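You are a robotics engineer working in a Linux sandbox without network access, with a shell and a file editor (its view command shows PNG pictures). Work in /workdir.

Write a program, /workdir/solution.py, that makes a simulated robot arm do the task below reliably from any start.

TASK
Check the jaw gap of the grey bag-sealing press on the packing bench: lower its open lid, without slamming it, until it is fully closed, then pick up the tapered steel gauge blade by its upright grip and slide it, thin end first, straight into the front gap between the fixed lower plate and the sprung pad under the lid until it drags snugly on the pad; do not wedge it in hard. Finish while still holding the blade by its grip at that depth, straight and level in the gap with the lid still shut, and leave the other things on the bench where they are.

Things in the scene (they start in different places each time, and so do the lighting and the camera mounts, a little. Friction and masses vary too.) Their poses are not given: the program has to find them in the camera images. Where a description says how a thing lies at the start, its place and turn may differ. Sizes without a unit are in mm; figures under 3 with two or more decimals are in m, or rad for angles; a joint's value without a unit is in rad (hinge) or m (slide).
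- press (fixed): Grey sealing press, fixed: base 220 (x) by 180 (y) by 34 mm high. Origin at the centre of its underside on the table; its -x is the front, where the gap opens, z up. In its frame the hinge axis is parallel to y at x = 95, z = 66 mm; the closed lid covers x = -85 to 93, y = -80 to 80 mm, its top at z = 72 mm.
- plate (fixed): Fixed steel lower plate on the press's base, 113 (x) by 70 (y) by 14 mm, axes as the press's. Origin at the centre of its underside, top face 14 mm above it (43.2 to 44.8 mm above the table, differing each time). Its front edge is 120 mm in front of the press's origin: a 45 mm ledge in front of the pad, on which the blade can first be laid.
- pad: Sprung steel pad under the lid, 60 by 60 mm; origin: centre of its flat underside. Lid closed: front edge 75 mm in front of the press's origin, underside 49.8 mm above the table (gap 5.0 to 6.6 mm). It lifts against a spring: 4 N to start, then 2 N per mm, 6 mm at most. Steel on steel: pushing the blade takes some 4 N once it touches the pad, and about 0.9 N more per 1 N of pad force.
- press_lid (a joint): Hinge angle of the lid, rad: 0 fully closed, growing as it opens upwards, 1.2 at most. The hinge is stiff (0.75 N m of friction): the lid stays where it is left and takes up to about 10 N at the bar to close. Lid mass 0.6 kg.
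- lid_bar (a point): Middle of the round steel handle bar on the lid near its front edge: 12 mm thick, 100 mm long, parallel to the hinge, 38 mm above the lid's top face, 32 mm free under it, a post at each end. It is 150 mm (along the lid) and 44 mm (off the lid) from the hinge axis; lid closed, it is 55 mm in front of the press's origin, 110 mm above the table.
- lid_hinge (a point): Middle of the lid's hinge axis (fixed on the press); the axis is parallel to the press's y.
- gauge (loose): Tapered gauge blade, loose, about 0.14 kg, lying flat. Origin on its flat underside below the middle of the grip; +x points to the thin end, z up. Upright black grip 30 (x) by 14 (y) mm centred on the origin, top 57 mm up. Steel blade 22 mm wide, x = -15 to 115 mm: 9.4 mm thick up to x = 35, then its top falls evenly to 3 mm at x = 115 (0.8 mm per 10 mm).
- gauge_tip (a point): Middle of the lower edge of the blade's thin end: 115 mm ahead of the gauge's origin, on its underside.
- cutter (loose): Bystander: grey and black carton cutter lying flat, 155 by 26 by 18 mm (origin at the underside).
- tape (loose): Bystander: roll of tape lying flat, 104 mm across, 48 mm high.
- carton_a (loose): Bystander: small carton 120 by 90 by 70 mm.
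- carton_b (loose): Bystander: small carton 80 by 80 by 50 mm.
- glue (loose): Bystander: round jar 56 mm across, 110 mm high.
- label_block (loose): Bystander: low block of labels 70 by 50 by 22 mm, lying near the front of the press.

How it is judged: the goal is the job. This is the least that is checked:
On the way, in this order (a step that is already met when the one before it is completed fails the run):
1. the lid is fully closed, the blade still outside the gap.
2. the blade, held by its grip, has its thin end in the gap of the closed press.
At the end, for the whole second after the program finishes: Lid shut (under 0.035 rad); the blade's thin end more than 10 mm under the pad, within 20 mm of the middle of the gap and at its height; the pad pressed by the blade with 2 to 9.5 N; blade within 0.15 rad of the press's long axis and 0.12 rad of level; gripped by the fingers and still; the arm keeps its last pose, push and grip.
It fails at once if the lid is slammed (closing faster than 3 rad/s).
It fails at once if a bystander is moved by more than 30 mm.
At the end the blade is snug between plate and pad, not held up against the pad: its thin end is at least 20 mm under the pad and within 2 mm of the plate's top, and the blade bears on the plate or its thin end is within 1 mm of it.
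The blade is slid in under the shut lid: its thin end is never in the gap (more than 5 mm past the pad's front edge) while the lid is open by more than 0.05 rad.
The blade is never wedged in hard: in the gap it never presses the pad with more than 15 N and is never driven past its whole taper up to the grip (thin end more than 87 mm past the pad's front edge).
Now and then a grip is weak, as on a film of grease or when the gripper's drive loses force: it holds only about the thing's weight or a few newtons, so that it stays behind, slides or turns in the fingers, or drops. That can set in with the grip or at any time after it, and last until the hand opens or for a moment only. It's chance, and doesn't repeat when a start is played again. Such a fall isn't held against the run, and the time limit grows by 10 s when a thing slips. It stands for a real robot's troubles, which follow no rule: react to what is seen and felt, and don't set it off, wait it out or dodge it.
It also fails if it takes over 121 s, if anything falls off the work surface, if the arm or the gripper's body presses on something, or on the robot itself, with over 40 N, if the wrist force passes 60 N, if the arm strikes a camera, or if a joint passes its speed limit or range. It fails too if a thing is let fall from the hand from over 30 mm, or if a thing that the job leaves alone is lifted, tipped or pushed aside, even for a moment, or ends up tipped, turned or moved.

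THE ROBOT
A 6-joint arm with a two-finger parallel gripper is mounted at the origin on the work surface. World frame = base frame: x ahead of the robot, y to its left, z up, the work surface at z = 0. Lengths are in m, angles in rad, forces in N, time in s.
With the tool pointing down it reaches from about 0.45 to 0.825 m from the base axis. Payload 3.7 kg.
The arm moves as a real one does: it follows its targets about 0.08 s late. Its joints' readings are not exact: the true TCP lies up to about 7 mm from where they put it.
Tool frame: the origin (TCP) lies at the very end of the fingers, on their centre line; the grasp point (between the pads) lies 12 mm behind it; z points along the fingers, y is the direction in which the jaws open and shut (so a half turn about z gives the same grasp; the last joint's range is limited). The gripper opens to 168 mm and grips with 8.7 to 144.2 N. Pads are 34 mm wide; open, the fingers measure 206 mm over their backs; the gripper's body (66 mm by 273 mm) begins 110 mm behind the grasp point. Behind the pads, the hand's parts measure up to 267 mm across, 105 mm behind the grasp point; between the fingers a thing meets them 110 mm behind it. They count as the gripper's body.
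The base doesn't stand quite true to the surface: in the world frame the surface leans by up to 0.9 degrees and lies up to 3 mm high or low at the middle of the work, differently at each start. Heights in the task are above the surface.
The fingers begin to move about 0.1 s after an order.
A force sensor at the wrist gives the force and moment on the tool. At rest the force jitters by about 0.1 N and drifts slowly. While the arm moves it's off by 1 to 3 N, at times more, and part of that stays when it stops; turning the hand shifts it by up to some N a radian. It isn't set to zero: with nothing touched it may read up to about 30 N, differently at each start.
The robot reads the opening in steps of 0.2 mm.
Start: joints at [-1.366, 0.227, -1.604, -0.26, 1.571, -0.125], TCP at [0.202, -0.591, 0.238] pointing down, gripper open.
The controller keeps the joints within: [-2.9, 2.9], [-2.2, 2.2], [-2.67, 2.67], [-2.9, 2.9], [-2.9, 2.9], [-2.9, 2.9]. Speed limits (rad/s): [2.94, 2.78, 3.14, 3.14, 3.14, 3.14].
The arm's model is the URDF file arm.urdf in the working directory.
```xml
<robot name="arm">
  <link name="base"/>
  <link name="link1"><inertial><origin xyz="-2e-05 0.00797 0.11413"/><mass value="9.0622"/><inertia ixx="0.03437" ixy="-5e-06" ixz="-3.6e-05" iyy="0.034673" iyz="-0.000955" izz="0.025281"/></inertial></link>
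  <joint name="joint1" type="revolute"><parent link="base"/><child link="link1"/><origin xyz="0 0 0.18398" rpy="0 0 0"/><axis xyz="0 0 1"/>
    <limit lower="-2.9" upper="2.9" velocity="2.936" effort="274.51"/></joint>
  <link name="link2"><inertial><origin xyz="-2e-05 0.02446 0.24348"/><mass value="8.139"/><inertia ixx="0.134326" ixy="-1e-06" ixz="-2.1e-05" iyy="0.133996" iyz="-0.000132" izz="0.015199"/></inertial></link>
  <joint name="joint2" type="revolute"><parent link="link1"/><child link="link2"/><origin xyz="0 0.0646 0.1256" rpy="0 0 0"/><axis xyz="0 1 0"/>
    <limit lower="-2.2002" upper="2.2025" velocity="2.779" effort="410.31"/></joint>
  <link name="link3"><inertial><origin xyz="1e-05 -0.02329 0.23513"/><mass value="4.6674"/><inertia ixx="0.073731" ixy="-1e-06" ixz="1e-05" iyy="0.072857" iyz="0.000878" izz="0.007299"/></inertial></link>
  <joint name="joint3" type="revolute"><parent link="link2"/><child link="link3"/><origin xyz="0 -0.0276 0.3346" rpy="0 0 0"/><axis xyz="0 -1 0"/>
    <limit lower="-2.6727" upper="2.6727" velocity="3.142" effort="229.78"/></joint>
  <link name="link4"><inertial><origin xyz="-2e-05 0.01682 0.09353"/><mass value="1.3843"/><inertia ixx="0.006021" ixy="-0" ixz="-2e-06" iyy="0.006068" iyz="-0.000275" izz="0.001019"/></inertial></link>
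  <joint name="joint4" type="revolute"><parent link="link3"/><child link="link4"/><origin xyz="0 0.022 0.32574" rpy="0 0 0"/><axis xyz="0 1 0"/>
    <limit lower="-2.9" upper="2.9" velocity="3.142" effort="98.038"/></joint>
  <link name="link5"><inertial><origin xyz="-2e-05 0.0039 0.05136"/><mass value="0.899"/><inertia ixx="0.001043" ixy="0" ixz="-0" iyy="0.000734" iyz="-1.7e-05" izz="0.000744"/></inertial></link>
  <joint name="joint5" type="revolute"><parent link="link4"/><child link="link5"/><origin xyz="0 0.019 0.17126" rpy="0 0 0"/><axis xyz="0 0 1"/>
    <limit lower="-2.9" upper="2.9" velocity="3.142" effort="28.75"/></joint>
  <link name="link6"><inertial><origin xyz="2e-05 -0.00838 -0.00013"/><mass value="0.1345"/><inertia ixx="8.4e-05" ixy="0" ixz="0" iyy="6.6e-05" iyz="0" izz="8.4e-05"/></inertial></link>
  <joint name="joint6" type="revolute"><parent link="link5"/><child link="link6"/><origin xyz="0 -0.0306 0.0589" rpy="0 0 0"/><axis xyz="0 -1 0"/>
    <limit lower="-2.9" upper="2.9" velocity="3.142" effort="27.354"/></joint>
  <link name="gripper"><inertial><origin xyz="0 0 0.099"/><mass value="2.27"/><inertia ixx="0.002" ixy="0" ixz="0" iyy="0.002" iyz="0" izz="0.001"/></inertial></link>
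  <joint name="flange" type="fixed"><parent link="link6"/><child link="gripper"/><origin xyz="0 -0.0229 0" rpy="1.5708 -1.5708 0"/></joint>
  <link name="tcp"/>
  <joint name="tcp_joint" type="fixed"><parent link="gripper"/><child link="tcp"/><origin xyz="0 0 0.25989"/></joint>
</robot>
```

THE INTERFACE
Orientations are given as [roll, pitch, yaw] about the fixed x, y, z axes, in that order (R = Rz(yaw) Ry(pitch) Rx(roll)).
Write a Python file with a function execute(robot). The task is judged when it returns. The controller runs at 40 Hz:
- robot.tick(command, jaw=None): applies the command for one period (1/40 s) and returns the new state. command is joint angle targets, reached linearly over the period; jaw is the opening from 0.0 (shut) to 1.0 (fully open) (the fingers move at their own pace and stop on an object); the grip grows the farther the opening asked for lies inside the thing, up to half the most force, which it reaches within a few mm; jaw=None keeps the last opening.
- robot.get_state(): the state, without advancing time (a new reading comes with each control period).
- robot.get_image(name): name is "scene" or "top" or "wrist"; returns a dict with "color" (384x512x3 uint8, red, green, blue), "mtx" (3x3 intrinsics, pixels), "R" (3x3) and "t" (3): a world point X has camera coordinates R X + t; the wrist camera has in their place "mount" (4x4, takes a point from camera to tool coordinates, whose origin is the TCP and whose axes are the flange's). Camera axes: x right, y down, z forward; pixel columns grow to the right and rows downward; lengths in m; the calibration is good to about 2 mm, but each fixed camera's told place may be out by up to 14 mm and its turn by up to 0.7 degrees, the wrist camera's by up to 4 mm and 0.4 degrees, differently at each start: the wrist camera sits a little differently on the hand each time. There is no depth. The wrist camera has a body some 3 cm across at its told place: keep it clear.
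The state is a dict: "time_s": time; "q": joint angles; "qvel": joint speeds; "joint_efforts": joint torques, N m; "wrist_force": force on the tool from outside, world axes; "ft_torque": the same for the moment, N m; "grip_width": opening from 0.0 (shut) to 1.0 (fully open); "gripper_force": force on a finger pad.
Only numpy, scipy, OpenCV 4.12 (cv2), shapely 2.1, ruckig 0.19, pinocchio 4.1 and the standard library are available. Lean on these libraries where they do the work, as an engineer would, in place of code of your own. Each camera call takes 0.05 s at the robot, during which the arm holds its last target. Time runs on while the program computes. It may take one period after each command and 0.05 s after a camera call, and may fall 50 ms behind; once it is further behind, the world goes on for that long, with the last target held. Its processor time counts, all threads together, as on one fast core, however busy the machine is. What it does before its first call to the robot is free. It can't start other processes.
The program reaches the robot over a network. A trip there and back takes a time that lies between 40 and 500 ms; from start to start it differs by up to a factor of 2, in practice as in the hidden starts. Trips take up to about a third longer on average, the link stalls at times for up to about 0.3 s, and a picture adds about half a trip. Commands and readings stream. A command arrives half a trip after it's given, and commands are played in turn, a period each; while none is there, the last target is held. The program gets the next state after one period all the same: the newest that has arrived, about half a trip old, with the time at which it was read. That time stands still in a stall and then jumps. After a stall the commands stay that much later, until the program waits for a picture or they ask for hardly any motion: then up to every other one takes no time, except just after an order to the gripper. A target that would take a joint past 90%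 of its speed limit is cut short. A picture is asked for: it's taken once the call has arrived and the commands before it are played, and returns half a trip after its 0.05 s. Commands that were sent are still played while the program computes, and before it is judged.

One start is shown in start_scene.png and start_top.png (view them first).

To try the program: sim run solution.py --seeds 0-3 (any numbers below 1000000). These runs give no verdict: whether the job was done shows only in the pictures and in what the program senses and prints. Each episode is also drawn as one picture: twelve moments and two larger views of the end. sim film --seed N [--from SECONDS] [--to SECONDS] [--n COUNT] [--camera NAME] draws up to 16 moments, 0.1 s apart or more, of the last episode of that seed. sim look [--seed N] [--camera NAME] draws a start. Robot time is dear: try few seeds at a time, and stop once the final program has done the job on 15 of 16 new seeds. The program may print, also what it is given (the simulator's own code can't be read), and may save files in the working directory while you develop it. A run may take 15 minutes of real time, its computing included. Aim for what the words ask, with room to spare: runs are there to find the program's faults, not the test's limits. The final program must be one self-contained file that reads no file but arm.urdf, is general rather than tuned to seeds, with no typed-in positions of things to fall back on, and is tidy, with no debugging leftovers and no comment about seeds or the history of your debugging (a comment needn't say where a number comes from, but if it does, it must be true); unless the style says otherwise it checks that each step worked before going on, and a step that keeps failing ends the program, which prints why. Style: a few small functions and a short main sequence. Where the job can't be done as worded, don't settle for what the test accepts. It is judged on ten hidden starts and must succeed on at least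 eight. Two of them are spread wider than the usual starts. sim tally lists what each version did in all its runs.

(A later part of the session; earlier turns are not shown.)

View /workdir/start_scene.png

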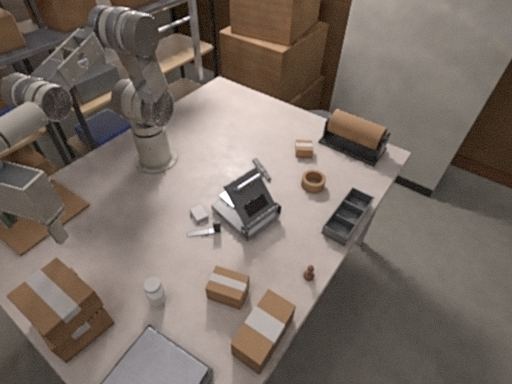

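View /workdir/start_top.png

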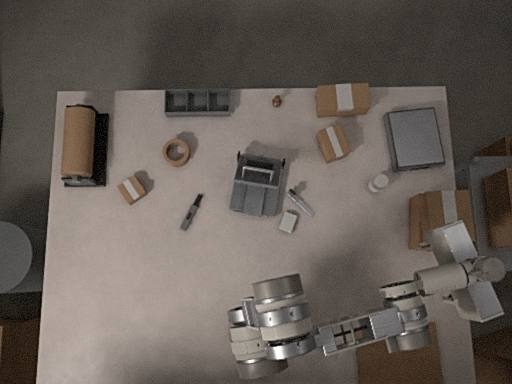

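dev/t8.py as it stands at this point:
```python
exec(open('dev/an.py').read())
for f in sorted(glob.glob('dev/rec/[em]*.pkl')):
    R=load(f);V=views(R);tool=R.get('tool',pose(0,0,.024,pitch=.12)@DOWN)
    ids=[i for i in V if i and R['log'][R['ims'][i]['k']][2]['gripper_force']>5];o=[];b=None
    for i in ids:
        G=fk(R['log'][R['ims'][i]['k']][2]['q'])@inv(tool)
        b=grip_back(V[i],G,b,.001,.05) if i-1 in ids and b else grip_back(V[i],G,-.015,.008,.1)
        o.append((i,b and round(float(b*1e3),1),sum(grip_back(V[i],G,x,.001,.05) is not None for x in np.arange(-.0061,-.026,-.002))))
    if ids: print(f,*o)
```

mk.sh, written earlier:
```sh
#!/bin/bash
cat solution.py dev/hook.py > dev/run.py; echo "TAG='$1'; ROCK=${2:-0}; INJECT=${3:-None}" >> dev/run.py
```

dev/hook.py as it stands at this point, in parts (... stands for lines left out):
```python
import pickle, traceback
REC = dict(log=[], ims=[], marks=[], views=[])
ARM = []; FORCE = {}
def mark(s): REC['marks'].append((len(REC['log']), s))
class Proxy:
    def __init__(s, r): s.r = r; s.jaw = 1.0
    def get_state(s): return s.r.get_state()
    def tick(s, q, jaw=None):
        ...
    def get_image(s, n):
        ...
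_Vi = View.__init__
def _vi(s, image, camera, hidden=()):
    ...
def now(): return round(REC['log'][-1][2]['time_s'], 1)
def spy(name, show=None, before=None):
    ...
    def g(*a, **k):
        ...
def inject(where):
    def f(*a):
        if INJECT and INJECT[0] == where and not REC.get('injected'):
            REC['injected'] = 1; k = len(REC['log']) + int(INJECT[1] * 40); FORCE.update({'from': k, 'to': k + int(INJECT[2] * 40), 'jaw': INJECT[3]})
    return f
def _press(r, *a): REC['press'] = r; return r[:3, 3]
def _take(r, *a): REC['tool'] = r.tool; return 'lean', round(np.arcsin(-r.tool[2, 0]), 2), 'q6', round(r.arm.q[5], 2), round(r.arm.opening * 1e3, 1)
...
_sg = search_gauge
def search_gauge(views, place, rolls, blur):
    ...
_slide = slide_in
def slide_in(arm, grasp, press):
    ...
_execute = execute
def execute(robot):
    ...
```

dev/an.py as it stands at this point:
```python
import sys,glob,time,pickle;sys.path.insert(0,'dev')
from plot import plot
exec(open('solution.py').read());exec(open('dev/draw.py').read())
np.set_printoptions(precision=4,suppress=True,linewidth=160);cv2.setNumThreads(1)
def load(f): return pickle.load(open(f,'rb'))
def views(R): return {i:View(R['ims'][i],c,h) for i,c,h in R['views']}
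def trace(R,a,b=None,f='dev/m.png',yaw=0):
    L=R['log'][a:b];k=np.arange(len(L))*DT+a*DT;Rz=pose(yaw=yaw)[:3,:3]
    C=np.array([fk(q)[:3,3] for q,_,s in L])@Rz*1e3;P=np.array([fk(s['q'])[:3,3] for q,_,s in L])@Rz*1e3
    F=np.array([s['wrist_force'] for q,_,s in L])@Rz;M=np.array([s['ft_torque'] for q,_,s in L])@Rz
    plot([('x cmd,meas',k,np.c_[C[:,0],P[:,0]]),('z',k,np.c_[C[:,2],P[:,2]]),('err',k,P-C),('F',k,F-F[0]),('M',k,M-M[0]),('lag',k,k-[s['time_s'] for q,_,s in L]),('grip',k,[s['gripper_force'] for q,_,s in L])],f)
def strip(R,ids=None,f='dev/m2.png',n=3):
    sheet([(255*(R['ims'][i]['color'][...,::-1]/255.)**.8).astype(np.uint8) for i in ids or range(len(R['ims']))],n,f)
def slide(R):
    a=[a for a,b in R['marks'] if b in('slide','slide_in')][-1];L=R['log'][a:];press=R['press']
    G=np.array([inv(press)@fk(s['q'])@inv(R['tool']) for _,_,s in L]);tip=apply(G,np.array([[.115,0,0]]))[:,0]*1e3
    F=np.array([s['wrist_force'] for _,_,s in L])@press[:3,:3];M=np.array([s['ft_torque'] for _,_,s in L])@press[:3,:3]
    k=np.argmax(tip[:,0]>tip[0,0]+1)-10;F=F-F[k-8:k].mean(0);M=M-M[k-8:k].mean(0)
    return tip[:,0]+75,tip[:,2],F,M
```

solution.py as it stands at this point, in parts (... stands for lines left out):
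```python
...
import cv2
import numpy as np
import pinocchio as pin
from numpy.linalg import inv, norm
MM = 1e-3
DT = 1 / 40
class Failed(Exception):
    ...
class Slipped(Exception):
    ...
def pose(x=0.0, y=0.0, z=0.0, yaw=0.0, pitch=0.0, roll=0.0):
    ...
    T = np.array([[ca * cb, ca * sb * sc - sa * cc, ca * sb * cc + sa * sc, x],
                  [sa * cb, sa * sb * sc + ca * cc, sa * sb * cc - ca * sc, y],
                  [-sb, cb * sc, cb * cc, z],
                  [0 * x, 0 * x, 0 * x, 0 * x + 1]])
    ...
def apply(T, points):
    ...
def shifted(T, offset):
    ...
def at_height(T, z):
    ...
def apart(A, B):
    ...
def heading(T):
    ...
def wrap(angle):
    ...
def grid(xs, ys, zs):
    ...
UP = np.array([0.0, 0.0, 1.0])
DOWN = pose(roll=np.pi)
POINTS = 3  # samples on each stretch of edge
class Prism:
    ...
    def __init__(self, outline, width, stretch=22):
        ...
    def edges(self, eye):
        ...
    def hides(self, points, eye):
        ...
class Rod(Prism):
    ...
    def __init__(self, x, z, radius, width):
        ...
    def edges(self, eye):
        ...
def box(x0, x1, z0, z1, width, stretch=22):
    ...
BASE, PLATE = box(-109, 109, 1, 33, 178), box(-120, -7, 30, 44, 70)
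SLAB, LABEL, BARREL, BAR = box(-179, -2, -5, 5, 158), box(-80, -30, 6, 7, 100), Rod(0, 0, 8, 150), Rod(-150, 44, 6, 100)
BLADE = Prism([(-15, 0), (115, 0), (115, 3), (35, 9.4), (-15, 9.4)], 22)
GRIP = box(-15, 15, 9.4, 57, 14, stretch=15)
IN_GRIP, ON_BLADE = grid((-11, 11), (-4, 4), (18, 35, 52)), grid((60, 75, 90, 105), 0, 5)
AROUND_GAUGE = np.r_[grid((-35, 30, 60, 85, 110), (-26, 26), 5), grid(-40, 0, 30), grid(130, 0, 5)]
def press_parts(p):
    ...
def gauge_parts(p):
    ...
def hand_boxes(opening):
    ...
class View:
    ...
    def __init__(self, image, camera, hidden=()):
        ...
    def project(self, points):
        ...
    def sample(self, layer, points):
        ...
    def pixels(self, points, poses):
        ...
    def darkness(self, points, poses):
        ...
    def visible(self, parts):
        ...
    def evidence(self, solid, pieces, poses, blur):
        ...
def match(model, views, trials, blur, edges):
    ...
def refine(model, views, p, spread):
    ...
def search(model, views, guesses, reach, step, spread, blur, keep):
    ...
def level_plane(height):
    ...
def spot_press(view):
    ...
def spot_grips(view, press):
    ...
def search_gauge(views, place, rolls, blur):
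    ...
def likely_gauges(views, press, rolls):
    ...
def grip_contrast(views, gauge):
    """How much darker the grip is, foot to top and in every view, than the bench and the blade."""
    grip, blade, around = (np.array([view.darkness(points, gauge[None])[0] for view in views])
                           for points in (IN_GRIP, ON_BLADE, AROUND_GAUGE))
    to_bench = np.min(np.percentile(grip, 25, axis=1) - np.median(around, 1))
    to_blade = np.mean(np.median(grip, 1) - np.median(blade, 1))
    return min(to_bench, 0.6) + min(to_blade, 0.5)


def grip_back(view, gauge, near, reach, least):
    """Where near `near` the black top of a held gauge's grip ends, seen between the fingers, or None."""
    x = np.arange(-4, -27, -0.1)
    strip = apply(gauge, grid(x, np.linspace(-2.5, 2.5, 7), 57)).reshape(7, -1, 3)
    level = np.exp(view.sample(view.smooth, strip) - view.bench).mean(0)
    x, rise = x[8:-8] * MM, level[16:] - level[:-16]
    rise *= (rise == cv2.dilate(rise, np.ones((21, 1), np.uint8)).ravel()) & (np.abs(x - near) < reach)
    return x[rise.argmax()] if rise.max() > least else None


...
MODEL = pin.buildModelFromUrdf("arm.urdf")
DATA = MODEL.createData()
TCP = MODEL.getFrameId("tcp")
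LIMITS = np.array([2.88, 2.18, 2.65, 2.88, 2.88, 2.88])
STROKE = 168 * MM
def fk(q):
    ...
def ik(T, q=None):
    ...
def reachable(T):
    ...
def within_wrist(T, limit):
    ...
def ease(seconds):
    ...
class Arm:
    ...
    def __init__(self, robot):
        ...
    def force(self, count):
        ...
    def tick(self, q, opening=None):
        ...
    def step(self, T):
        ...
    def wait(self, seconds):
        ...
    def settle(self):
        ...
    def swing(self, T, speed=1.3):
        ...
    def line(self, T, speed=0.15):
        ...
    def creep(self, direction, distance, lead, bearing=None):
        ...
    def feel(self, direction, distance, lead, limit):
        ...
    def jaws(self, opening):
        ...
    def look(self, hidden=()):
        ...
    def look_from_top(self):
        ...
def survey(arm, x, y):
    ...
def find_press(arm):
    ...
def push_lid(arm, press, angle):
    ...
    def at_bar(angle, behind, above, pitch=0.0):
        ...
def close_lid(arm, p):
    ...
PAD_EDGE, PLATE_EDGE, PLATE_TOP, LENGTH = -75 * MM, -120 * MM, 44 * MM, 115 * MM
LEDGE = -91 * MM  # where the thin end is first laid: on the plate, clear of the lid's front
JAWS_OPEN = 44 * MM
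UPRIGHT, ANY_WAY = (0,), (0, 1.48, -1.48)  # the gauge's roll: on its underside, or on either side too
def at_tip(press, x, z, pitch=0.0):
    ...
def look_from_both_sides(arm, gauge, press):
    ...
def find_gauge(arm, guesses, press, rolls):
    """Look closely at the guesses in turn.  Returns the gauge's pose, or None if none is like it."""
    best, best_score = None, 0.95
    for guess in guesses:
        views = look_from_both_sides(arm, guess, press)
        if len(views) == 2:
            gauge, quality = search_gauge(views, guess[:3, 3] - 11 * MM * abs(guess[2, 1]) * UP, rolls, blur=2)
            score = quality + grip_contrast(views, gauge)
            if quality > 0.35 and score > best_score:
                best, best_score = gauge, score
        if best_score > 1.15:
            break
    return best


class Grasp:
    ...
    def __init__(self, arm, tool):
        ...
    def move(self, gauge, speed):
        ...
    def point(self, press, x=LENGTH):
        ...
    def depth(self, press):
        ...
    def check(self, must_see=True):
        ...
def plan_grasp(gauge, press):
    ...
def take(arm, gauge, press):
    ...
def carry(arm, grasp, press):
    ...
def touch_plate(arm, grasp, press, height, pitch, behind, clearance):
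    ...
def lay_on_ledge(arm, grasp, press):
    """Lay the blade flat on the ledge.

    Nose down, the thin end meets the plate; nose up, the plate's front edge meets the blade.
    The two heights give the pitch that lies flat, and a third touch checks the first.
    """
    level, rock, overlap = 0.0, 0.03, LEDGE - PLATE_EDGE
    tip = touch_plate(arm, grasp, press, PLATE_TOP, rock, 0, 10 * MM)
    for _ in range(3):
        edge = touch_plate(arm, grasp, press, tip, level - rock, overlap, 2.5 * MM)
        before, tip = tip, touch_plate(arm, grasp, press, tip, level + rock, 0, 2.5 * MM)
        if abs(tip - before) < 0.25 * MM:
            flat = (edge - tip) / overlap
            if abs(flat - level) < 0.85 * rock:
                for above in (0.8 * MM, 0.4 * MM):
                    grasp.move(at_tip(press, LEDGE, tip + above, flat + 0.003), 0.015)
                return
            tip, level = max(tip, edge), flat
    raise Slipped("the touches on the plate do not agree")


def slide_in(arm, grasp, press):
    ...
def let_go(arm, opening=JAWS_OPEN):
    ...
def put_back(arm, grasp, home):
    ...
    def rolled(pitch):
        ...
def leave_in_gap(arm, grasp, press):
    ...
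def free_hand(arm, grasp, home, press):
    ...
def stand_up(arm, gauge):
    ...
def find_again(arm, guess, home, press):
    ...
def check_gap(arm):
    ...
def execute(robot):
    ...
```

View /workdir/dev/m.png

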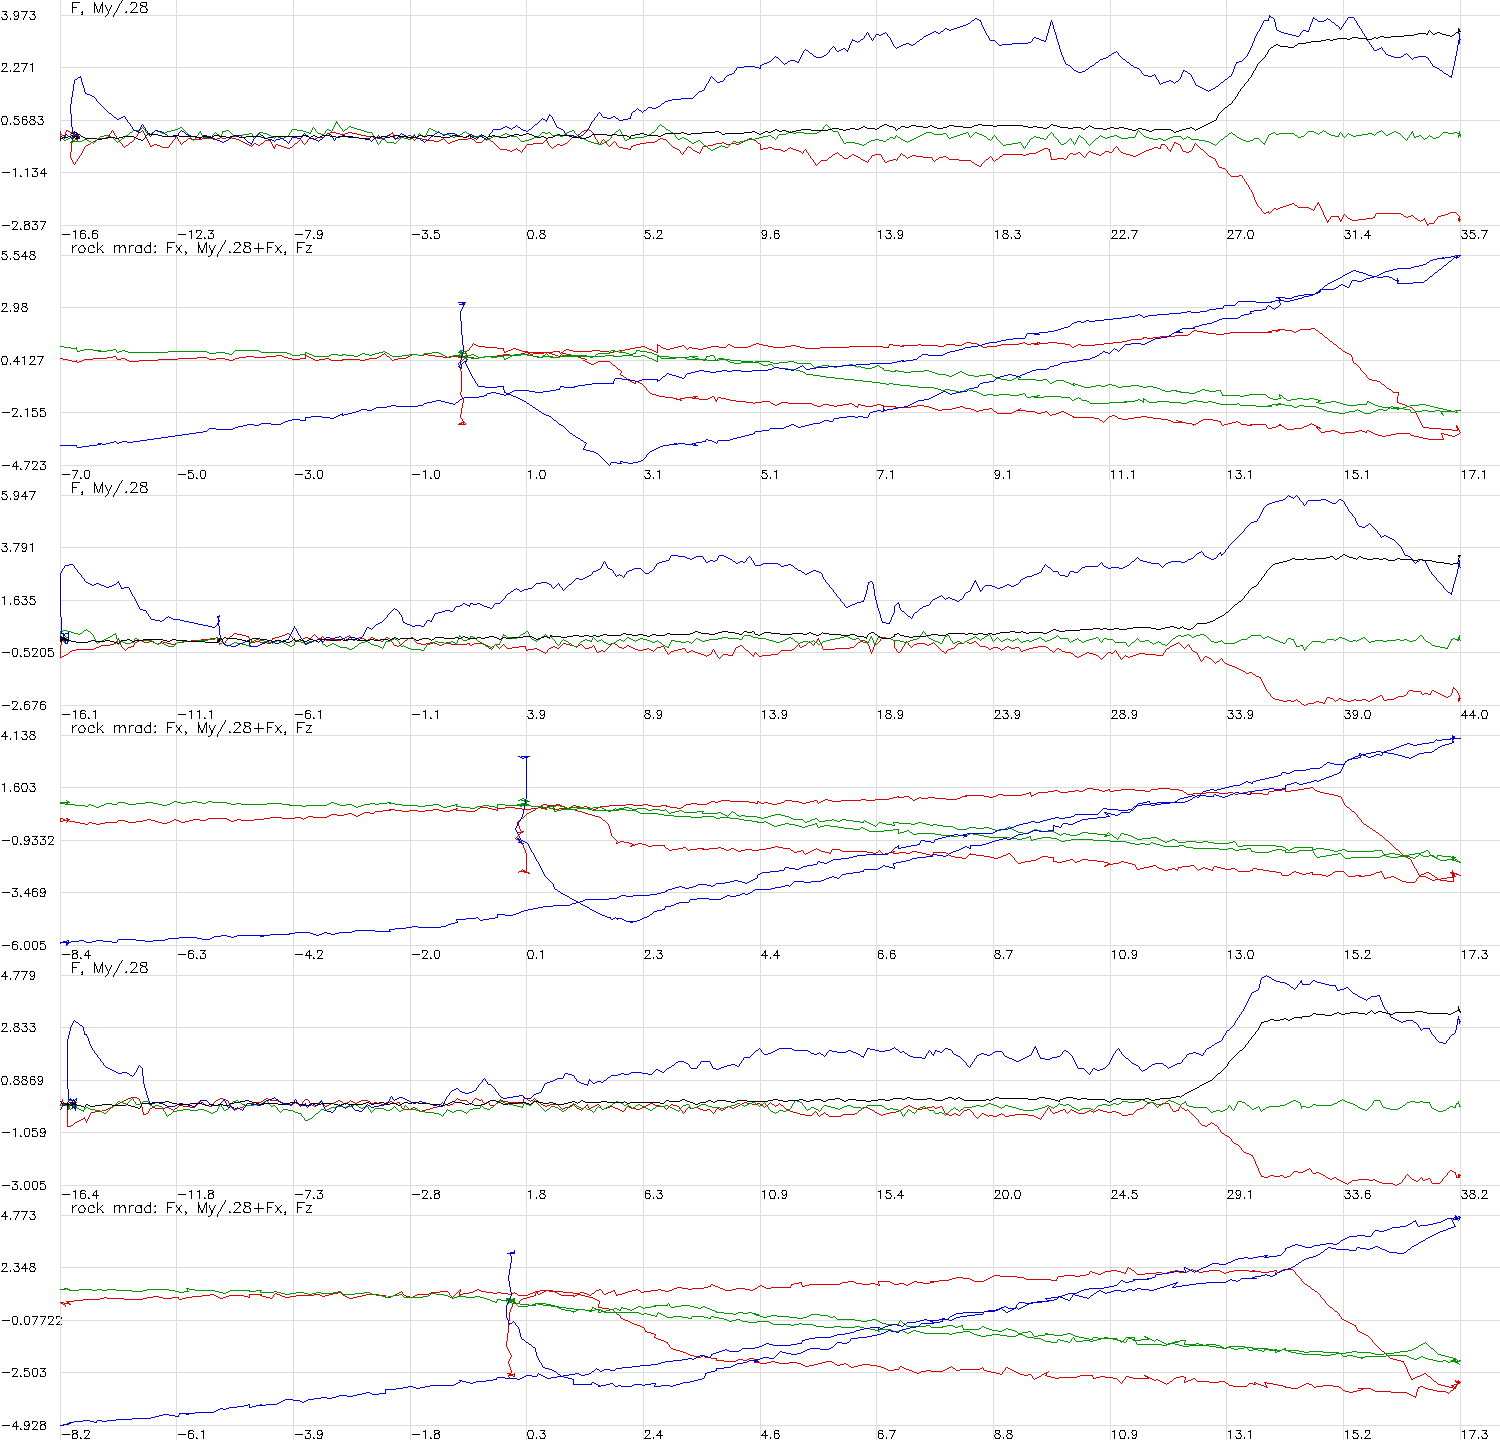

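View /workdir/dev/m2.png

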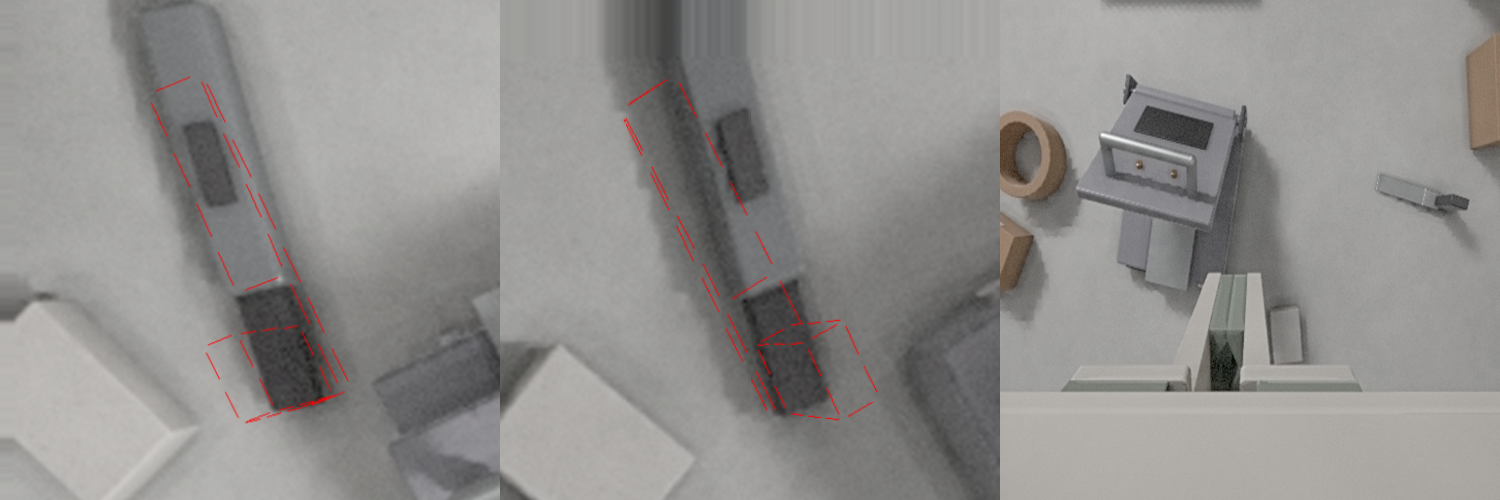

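```bash
cd /workdir; cat > dev/t9.py <<'E'
exec(open('dev/an.py').read())
for f in sorted(glob.glob('dev/rec/m3*.pkl')+glob.glob('dev/rec/[r-z]*.pkl')):
    R=load(f);V=views(R);press=R['press']
    ids=[i for i,c,h in R['views'] if len(h)==5]
    for i,j in zip(ids[::2],ids[1::2]):
        vs=[V[i],V[j]];T=[fk(R['log'][R['ims'][k]['k']][2]['q']) for k in (i,j)]
        fits=[search_gauge(vs,(*s,press[2,3]),UPRIGHT,2) for v in vs for s in spot_grips(v,press) if norm(s-(T[0]+T[1])[:2,3]/2)<.15]
        if not fits: continue
        g,q=max(fits,key=lambda f:f[1]);o=[]
        for v in vs:
            P=v.visible([(BLADE,g),(GRIP,g)])[1];P=P[P[:,:,2].min(1)>.056]
            d=v.darkness(IN_GRIP,g[None])[0];ar=np.median(v.darkness(AROUND_GAUGE,g[None]))
            o+=[v.evidence(BLADE,P,g[None],1)[0]/max(1,len(P)),np.percentile(d,10)-ar]
        print(f[8:],g[:2,3],f'q {q:.2f} c {grip_contrast(vs,g):.2f} top edges',np.round(o[::2],2),'dark',np.round(o[1::2],2))
E
OMP_NUM_THREADS=1 python3 dev/t9.py
```

```text
m3_02093.pkl [0.4607 0.2714] q 0.37 c 0.20 top edges [0.16 0.15] dark [ 0.05 -0.01]
m3_02093.pkl [ 0.5872 -0.3425] q 0.61 c 1.10 top edges [0.6  0.48] dark [0.64 0.83]
m3_02107.pkl [ 0.4949 -0.2654] q 0.40 c 0.28 top edges [0.04 0.18] dark [0.02 0.07]
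m3_02107.pkl [0.6079 0.3398] q 0.59 c 1.10 top edges [0.61 0.49] dark [0.72 0.63]
m3_03374.pkl [0.5113 0.2313] q 0.30 c -0.21 top edges [0.12 0.11] dark [0.   0.02]
m3_03374.pkl [ 0.6112 -0.1678] q 0.53 c 1.10 top edges [0.41 0.38] dark [0.62 0.7 ]
m3_03374.pkl [ 0.6077 -0.1688] q 0.54 c 1.10 top edges [0.39 0.39] dark [0.71 0.64]
r1_00937.pkl [ 0.4628 -0.3004] q 0.65 c 1.10 top edges [0.29 0.44] dark [0.71 0.91]
r1_01065.pkl [0.492 0.276] q 0.60 c 1.09 top edges [0.49 0.48] dark [0.66 0.81]
r1_01946.pkl [0.4582 0.2121] q 0.61 c 1.10 top edges [0.56 0.52] dark [0.89 0.56]
r1_04202.pkl [0.3886 0.0973] q 0.43 c 0.93 top edges [0.24 0.15] dark [0.16 0.35]
```

```bash
cd /workdir; python3 - <<'E'
s=open('solution.py').read()
s=s.replace("np.percentile(grip, 25, axis=1)","np.percentile(grip, 10, axis=1)").replace("min(to_blade, 0.5)","min(to_blade, 0.3)")
s=s.replace("best, best_score = None, 0.95","best, best_score = None, 1.0").replace("best_score > 1.15","best_score > 1.25").replace("flat + 0.003","flat + 0.005")
s=s.replace("""    return x[rise.argmax()] if rise.max() > least else None
""","""    return x[np.argmax(rise > max(least, 0.3 * rise.max()))] if rise.max() > least else None
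""")
open('solution.py','w').write(s)
s=open('dev/hook.py').read()
s=s.replace("""            REC['injected'] = 1; k""","""            REC['injected'] = 1
            if len(INJECT) == 1: raise Slipped('forced')
            k""")
open('dev/hook.py','w').write(s)
E
python3 dev/t8.py; dev/mk.sh i1 0 "('carry',3.7,.5,24)"; sim run dev/run.py --seeds 12,11; dev/mk.sh i2 0 "('slide',5.5,100,14.3)"; sim run dev/run.py --seeds 13;  dev/mk.sh i3 0 "('slide',)"; sim run dev/run.py --seeds 14
```

```text
dev/rec/e2_01335.pkl (8, -12.2, 2) (9, -13.0, 1) (10, -13.6, 1) (11, -13.6, 2) (12, -13.6, 2) (13, -13.6, 1) (14, -13.6, 1) (15, -13.6, 2)
dev/rec/e2_04045.pkl (8, -15.9, 1) (9, -15.9, 1) (10, -15.9, 1) (11, -15.9, 1) (12, -15.9, 1) (13, -15.9, 1) (14, -15.9, 1) (15, -15.9, 1)
dev/rec/e2_04949.pkl (8, -11.4, 1) (9, -11.4, 1) (10, -11.4, 1) (11, -11.4, 1) (12, -11.4, 1) (13, -11.4, 1) (14, -11.4, 1) (15, -11.4, 1)
dev/rec/m1_02291.pkl (6, -20.1, 2) (7, -20.1, 1) (8, -20.1, 2) (9, -20.1, 2)
dev/rec/m1_04530.pkl (6, -14.1, 1) (7, None, 1) (10, -14.1, 1) (11, -14.0, 1) (12, -14.1, 1) (13, -14.1, 1)
dev/rec/m2_01547.pkl (6, -10.8, 1) (7, -10.8, 1) (8, -11.0, 1) (9, -11.0, 1)
dev/rec/m3_02093.pkl (8, -15.2, 1) (9, -15.2, 1) (10, -15.2, 1) (11, -15.2, 1)
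dev/rec/m3_02107.pkl (8, -16.7, 1) (9, -16.8, 1) (10, -16.8, 1) (11, -16.8, 1)
dev/rec/m3_03374.pkl (8, None, 2) (9, None, 1) (12, -13.7, 2) (13, -13.7, 1) (14, -14.5, 1) (15, -14.5, 1)
seed 12: stopped at 91.71 s: the arm or the gripper's body pressed on something with over 40 N (91.71 s, 14.42 s of it while the program computed)
  peaks (forces smoothed over 0.04 s; joint_speed as a share of its limit): {'wrist_N': 47.85, 'joint_speed': 0.63}
  printed:
      7.3 find_press [ 0.557  0.189  0.001 -0.189  0.801]
      26.4 close_lid [ 0.557  0.188 -0.005]
      36.3 gauge? [ 0.388  0.097 -0.005] 2.65 0 q 0.42 score 0.90
      41.9 gauge? [ 0.54  -0.254 -0.005] 1.31 0 q 0.60 score 1.50
      47.2 take ('lean', np.float64(0.1), 'q6', np.float64(-1.84), 13.6)
      47.7 grip_back -18.0
      49.3 grip_back -18.3
    54 s: the fingers are not flat on the grip; taking it again
      54.8 free_hand None
      72.2 gauge? [0.413 0.071 0.006] 2.98 -1 q 0.49 score 0.68
      77.8 gauge? [0.413 0.071 0.006] 2.98 -1 q 0.49 score 0.72
      85.0 gauge? [ 0.597  0.47  -0.005] 3.01 0 q 0.28 score 0.52
    Traceback (most recent call last):
      File "/workdir/dev/run.py", line 824, in check_gap
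        carry(arm, grasp, press)
        ~~~~~^^^^^^^^^^^^^^^^^^^
      File "/workdir/dev/run.py", line 868, in g
        r = f(*a, **k)
      File "/workdir/dev/run.py", line 658, in carry
        grasp.check()
        ~~~~~~~~~~~^^
      File "/workdir/dev/run.py", line 616, in check
        raise Slipped("the fingers are not flat on the grip")
    program.Slipped: the fingers are not flat on the grip
    
    During handling of the above exception, another exception occurred:
    
    Traceback (most recent call last):
      File "/workdir/dev/run.py", line 900, in execute
        try: _execute(Proxy(robot))
             ~~~~~~~~^^^^^^^^^^^^^^
      File "/workdir/dev/run.py", line 837, in execute
        check_gap(Arm(robot))
        ~~~~~~~~~^^^^^^^^^^^^
      File "/workdir/dev/run.py", line 831, in check_gap
        gauge = find_again(arm, free_hand(arm, grasp, home, press), home, press)
      File "/workdir/dev/run.py", line 802, in find_again
        gauge = find_gauge(arm, likely_gauges(views, press, ANY_WAY), press, ANY_WAY)
      File "/workdir/dev/run.py", line 580, in find_gauge
        views = look_from_both_sides(arm, guess, press)
      File "/workdir/dev/run.py", line 571, in look_from_both_sides
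        arm.swing(spot @ pose(yaw=-within_wrist(spot, 2.85)))
        ~~~~~~~~~^^^^^^^^^^^^^^^^^^^^^^^^^^^^^^^^^^^^^^^^^^^^
      File "/workdir/dev/run.py", line 423, in swing
        self.tick(start + u * (goal - start))
        ~~~~~~~~~^^^^^^^^^^^^^^^^^^^^^^^^^^^^
      File "/workdir/dev/run.py", line 397, in tick
        state = self.robot.tick(q, None if opening is None else opening / STROKE)
      File "/workdir/dev/run.py", line 855, in tick
        st = s.r.tick(q, jaw); REC['log'].append((np.array(q), jaw, st)); return st
    Over: ended
    
      low grip [52.175] [52.9417] 3 dev/rec/i1_04202.pkl
seed 11: ran (70.75 s, 13.83 s of it while the program computed)
  peaks (forces smoothed over 0.04 s; joint_speed as a share of its limit): {'wrist_N': 22.66, 'joint_speed': 0.43}
  printed:
      6.2 find_press [ 0.604  0.043 -0.009 -0.287  0.832]
      20.9 close_lid [ 0.603  0.044 -0.007]
      27.9 gauge? [ 0.547 -0.222 -0.007] -0.73 0 q 0.62 score 1.52
      31.9 take ('lean', np.float64(0.1), 'q6', np.float64(0.2), 13.6)
      32.3 grip_back -13.5
      33.6 grip_back -13.5
    37 s: the fingers are not flat on the grip; taking it again
      46.2 put_back None
      46.2 free_hand [ 0.547 -0.222 -0.007]
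      50.6 gauge? [ 0.571 -0.244 -0.007] -0.88 0 q -0.12 score -0.17
      68.2 gauge? [0.371 0.118 0.004] -0.35 1 q 0.65 score 1.55
    stopped: the gauge lies on its side, out of reach
      low grip [28.625] [44.3917] 5 dev/rec/i1_00164.pkl
seed 11 drawn, picture: /workdir/pics/film_30_11.png
seed 12 drawn, picture: /workdir/pics/film_30_12.png
2 run
seed 13: stopped at 14.68 s: the force at the wrist passed 60 N (14.68 s, 1.38 s of it while the program computed)
  peaks (forces smoothed over 0.04 s; joint_speed as a share of its limit): {'wrist_N': 66.74, 'joint_speed': 0.4}
  printed:
      7.2 find_press [ 0.604  0.069 -0.001 -0.145  0.817]
    Traceback (most recent call last):
      File "/workdir/dev/run.py", line 900, in execute
        try: _execute(Proxy(robot))
             ~~~~~~~~^^^^^^^^^^^^^^
      File "/workdir/dev/run.py", line 837, in execute
        check_gap(Arm(robot))
        ~~~~~~~~~^^^^^^^^^^^^
      File "/workdir/dev/run.py", line 812, in check_gap
        press = close_lid(arm, p)
      File "/workdir/dev/run.py", line 868, in g
        r = f(*a, **k)
      File "/workdir/dev/run.py", line 540, in close_lid
        height = push_lid(arm, pose(*p[:4]), p[4])
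      File "/workdir/dev/run.py", line 530, in push_lid
        arm.step(at_bar(angle + u * (nearly_shut - angle), 2 - 3 * u, 28 - 22 * min(1, 2 * u)))
        ~~~~~~~~^^^^^^^^^^^^^^^^^^^^^^^^^^^^^^^^^^^^^^^^^^^^^^^^^^^^^^^^^^^^^^^^^^^^^^^^^^^^^^^
      File "/workdir/dev/run.py", line 402, in step
        self.tick(ik(T, self.q))
        ~~~~~~~~~^^^^^^^^^^^^^^^
      File "/workdir/dev/run.py", line 397, in tick
        state = self.robot.tick(q, None if opening is None else opening / STROKE)
      File "/workdir/dev/run.py", line 855, in tick
        st = s.r.tick(q, jaw); REC['log'].append((np.array(q), jaw, st)); return st
    Over: ended
    
      low grip [] [] 0 dev/rec/i2_02460.pkl
seed 13 drawn, picture: /workdir/pics/film_31_13.png
1 run
seed 14: ran (116.27 s, 3.88 s of it while the program computed)
  peaks (forces smoothed over 0.04 s; joint_speed as a share of its limit): {'wrist_N': 22.55, 'joint_speed': 0.6}
  printed:
      6.3 find_press [ 0.589 -0.122  0.     0.215  0.654]
      23.3 close_lid [ 0.588 -0.124 -0.003]
      30.9 gauge? [ 0.553  0.28  -0.003] -2.98 0 q 0.23 score -0.44
      37.1 gauge? [ 0.532 -0.382 -0.003] 1.04 0 q 0.51 score 1.37
      41.7 take ('lean', np.float64(0.1), 'q6', np.float64(-1.74), 13.6)
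      42.1 grip_back -16.2
      43.6 grip_back -16.2
      47.5 grip_back -16.2
      54.0 touch_plate 41.73
      57.2 touch_plate 41.6
      60.5 touch_plate 41.76
    62 s: forced; taking it again
      66.6 leave_in_gap None
      75.8 put_back None
      75.8 free_hand [ 0.532 -0.382 -0.003]
      81.2 gauge? [ 0.53  -0.381 -0.003] 1.03 0 q 0.52 score 1.39
      85.8 take ('lean', np.float64(0.1), 'q6', np.float64(-1.73), 13.6)
      86.2 grip_back -16.0
      87.8 grip_back -16.1
      91.5 grip_back -16.2
      98.2 touch_plate 41.66
      101.4 touch_plate 41.55
      104.7 touch_plate 41.66
      114.7 grip_back -16.2
    snug: the thin end is 40 mm under the pad, drag 2.3 N
      low grip [37.8833] [73.9] 167 dev/rec/i3_01010.pkl
seed 14 drawn, picture: /workdir/pics/film_32_14.png
1 run
```

```bash
cd /workdir; python3 -c "
exec(open('dev/an.py').read())
R=load('dev/rec/i2_02460.pkl');trace(R,len(R['log'])-220,None,yaw=-.145)
L=[]
for n,ids in (('i1_04202',(11,12,13,14)),('i1_00164',(8,11,12,13,14))):
  R=load(f'dev/rec/{n}.pkl');L+=[(255*(R['ims'][i]['color'][...,::-1]/255.)**.8).astype(np.uint8) for i in ids]
sheet(L,3,'dev/m2.png')
for f in sorted(glob.glob('dev/rec/[ri]*.pkl')+glob.glob('dev/rec/m[23]*.pkl')):
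  R=load(f)
  if len(R['ims'])<4: continue
  L=R['log'][R['ims'][2]['k']+70:R['ims'][3]['k']];F=np.array([s['wrist_force'] for _,_,s in L]);F=norm(F-F[-1],axis=1)
  print(f,[int(F[i:i+20].max()) for i in range(0,len(F),20)])
"; sim film --seed 13 --from 11 --to 14.7 --n 12 --camera wrist
```

View /workdir/dev/m.png

View /workdir/dev/m2.png

View /workdir/pics/film_30_12.png

```text
dev/rec/i1_00164.pkl [1, 0, 6, 4, 1, 6, 2, 1, 0, 12, 11, 0, 0, 1, 1, 1, 0, 1, 14, 23, 3, 2, 2, 0]
dev/rec/i1_04202.pkl [1, 1, 6, 1, 6, 5, 1, 1, 1, 51, 3, 1, 1, 1, 1, 1, 1, 1, 1, 1, 1, 1, 1, 1, 0, 1, 1, 26, 26, 1, 2, 1, 0]
dev/rec/i3_01010.pkl [2, 1, 6, 2, 5, 1, 1, 0, 1, 18, 2, 1, 1, 1, 1, 1, 1, 1, 1, 1, 1, 1, 1, 18, 22, 3, 2, 2, 0]
dev/rec/m2_01547.pkl [2, 0, 5, 1, 5, 1, 0, 0, 13, 9, 1, 1, 1, 1, 1, 1, 1, 1, 1, 1, 1, 1, 1, 0, 1, 1, 1, 22, 22, 2, 3, 1, 0]
dev/rec/m3_02093.pkl [2, 1, 5, 4, 0, 6, 2, 0, 0, 14, 5, 2, 0, 1, 1, 1, 1, 1, 1, 1, 0, 1, 1, 1, 1, 0, 1, 12, 28, 2, 2, 1, 0]
dev/rec/m3_02107.pkl [2, 0, 8, 2, 1, 7, 2, 1, 0, 9, 19, 2, 1, 1, 0, 1, 1, 1, 1, 1, 1, 1, 1, 1, 13, 25, 2, 2, 1, 0]
dev/rec/m3_03374.pkl [2, 0, 5, 3, 3, 1, 1, 0, 29, 3, 1, 0, 1, 1, 1, 1, 1, 1, 0, 1, 0, 0, 1, 0, 1, 13, 31, 2, 2, 2, 0]
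dev/rec/r1_00937.pkl [2, 0, 6, 1, 2, 16, 1, 1, 0, 20, 1, 0, 1, 1, 1, 1, 9, 23, 3, 2, 2, 1]
dev/rec/r1_01065.pkl [2, 2, 4, 5, 1, 6, 2, 0, 0, 7, 17, 2, 0, 1, 1, 1, 1, 1, 1, 2, 24, 23, 2, 2, 1, 0]
dev/rec/r1_01946.pkl [1, 8, 2, 1, 6, 1, 1, 1, 18, 2, 0, 0, 1, 1, 1, 1, 1, 1, 1, 20, 23, 2, 5, 2, 0]
dev/rec/r1_04202.pkl [2, 5, 6, 1, 5, 6, 1, 1, 1, 51, 3, 1, 1, 1, 1, 1, 1, 1, 1, 1, 1, 1, 1, 1, 1, 1, 1, 25, 20, 2, 2, 1]
picture: /workdir/pics/part_0_13.png
```

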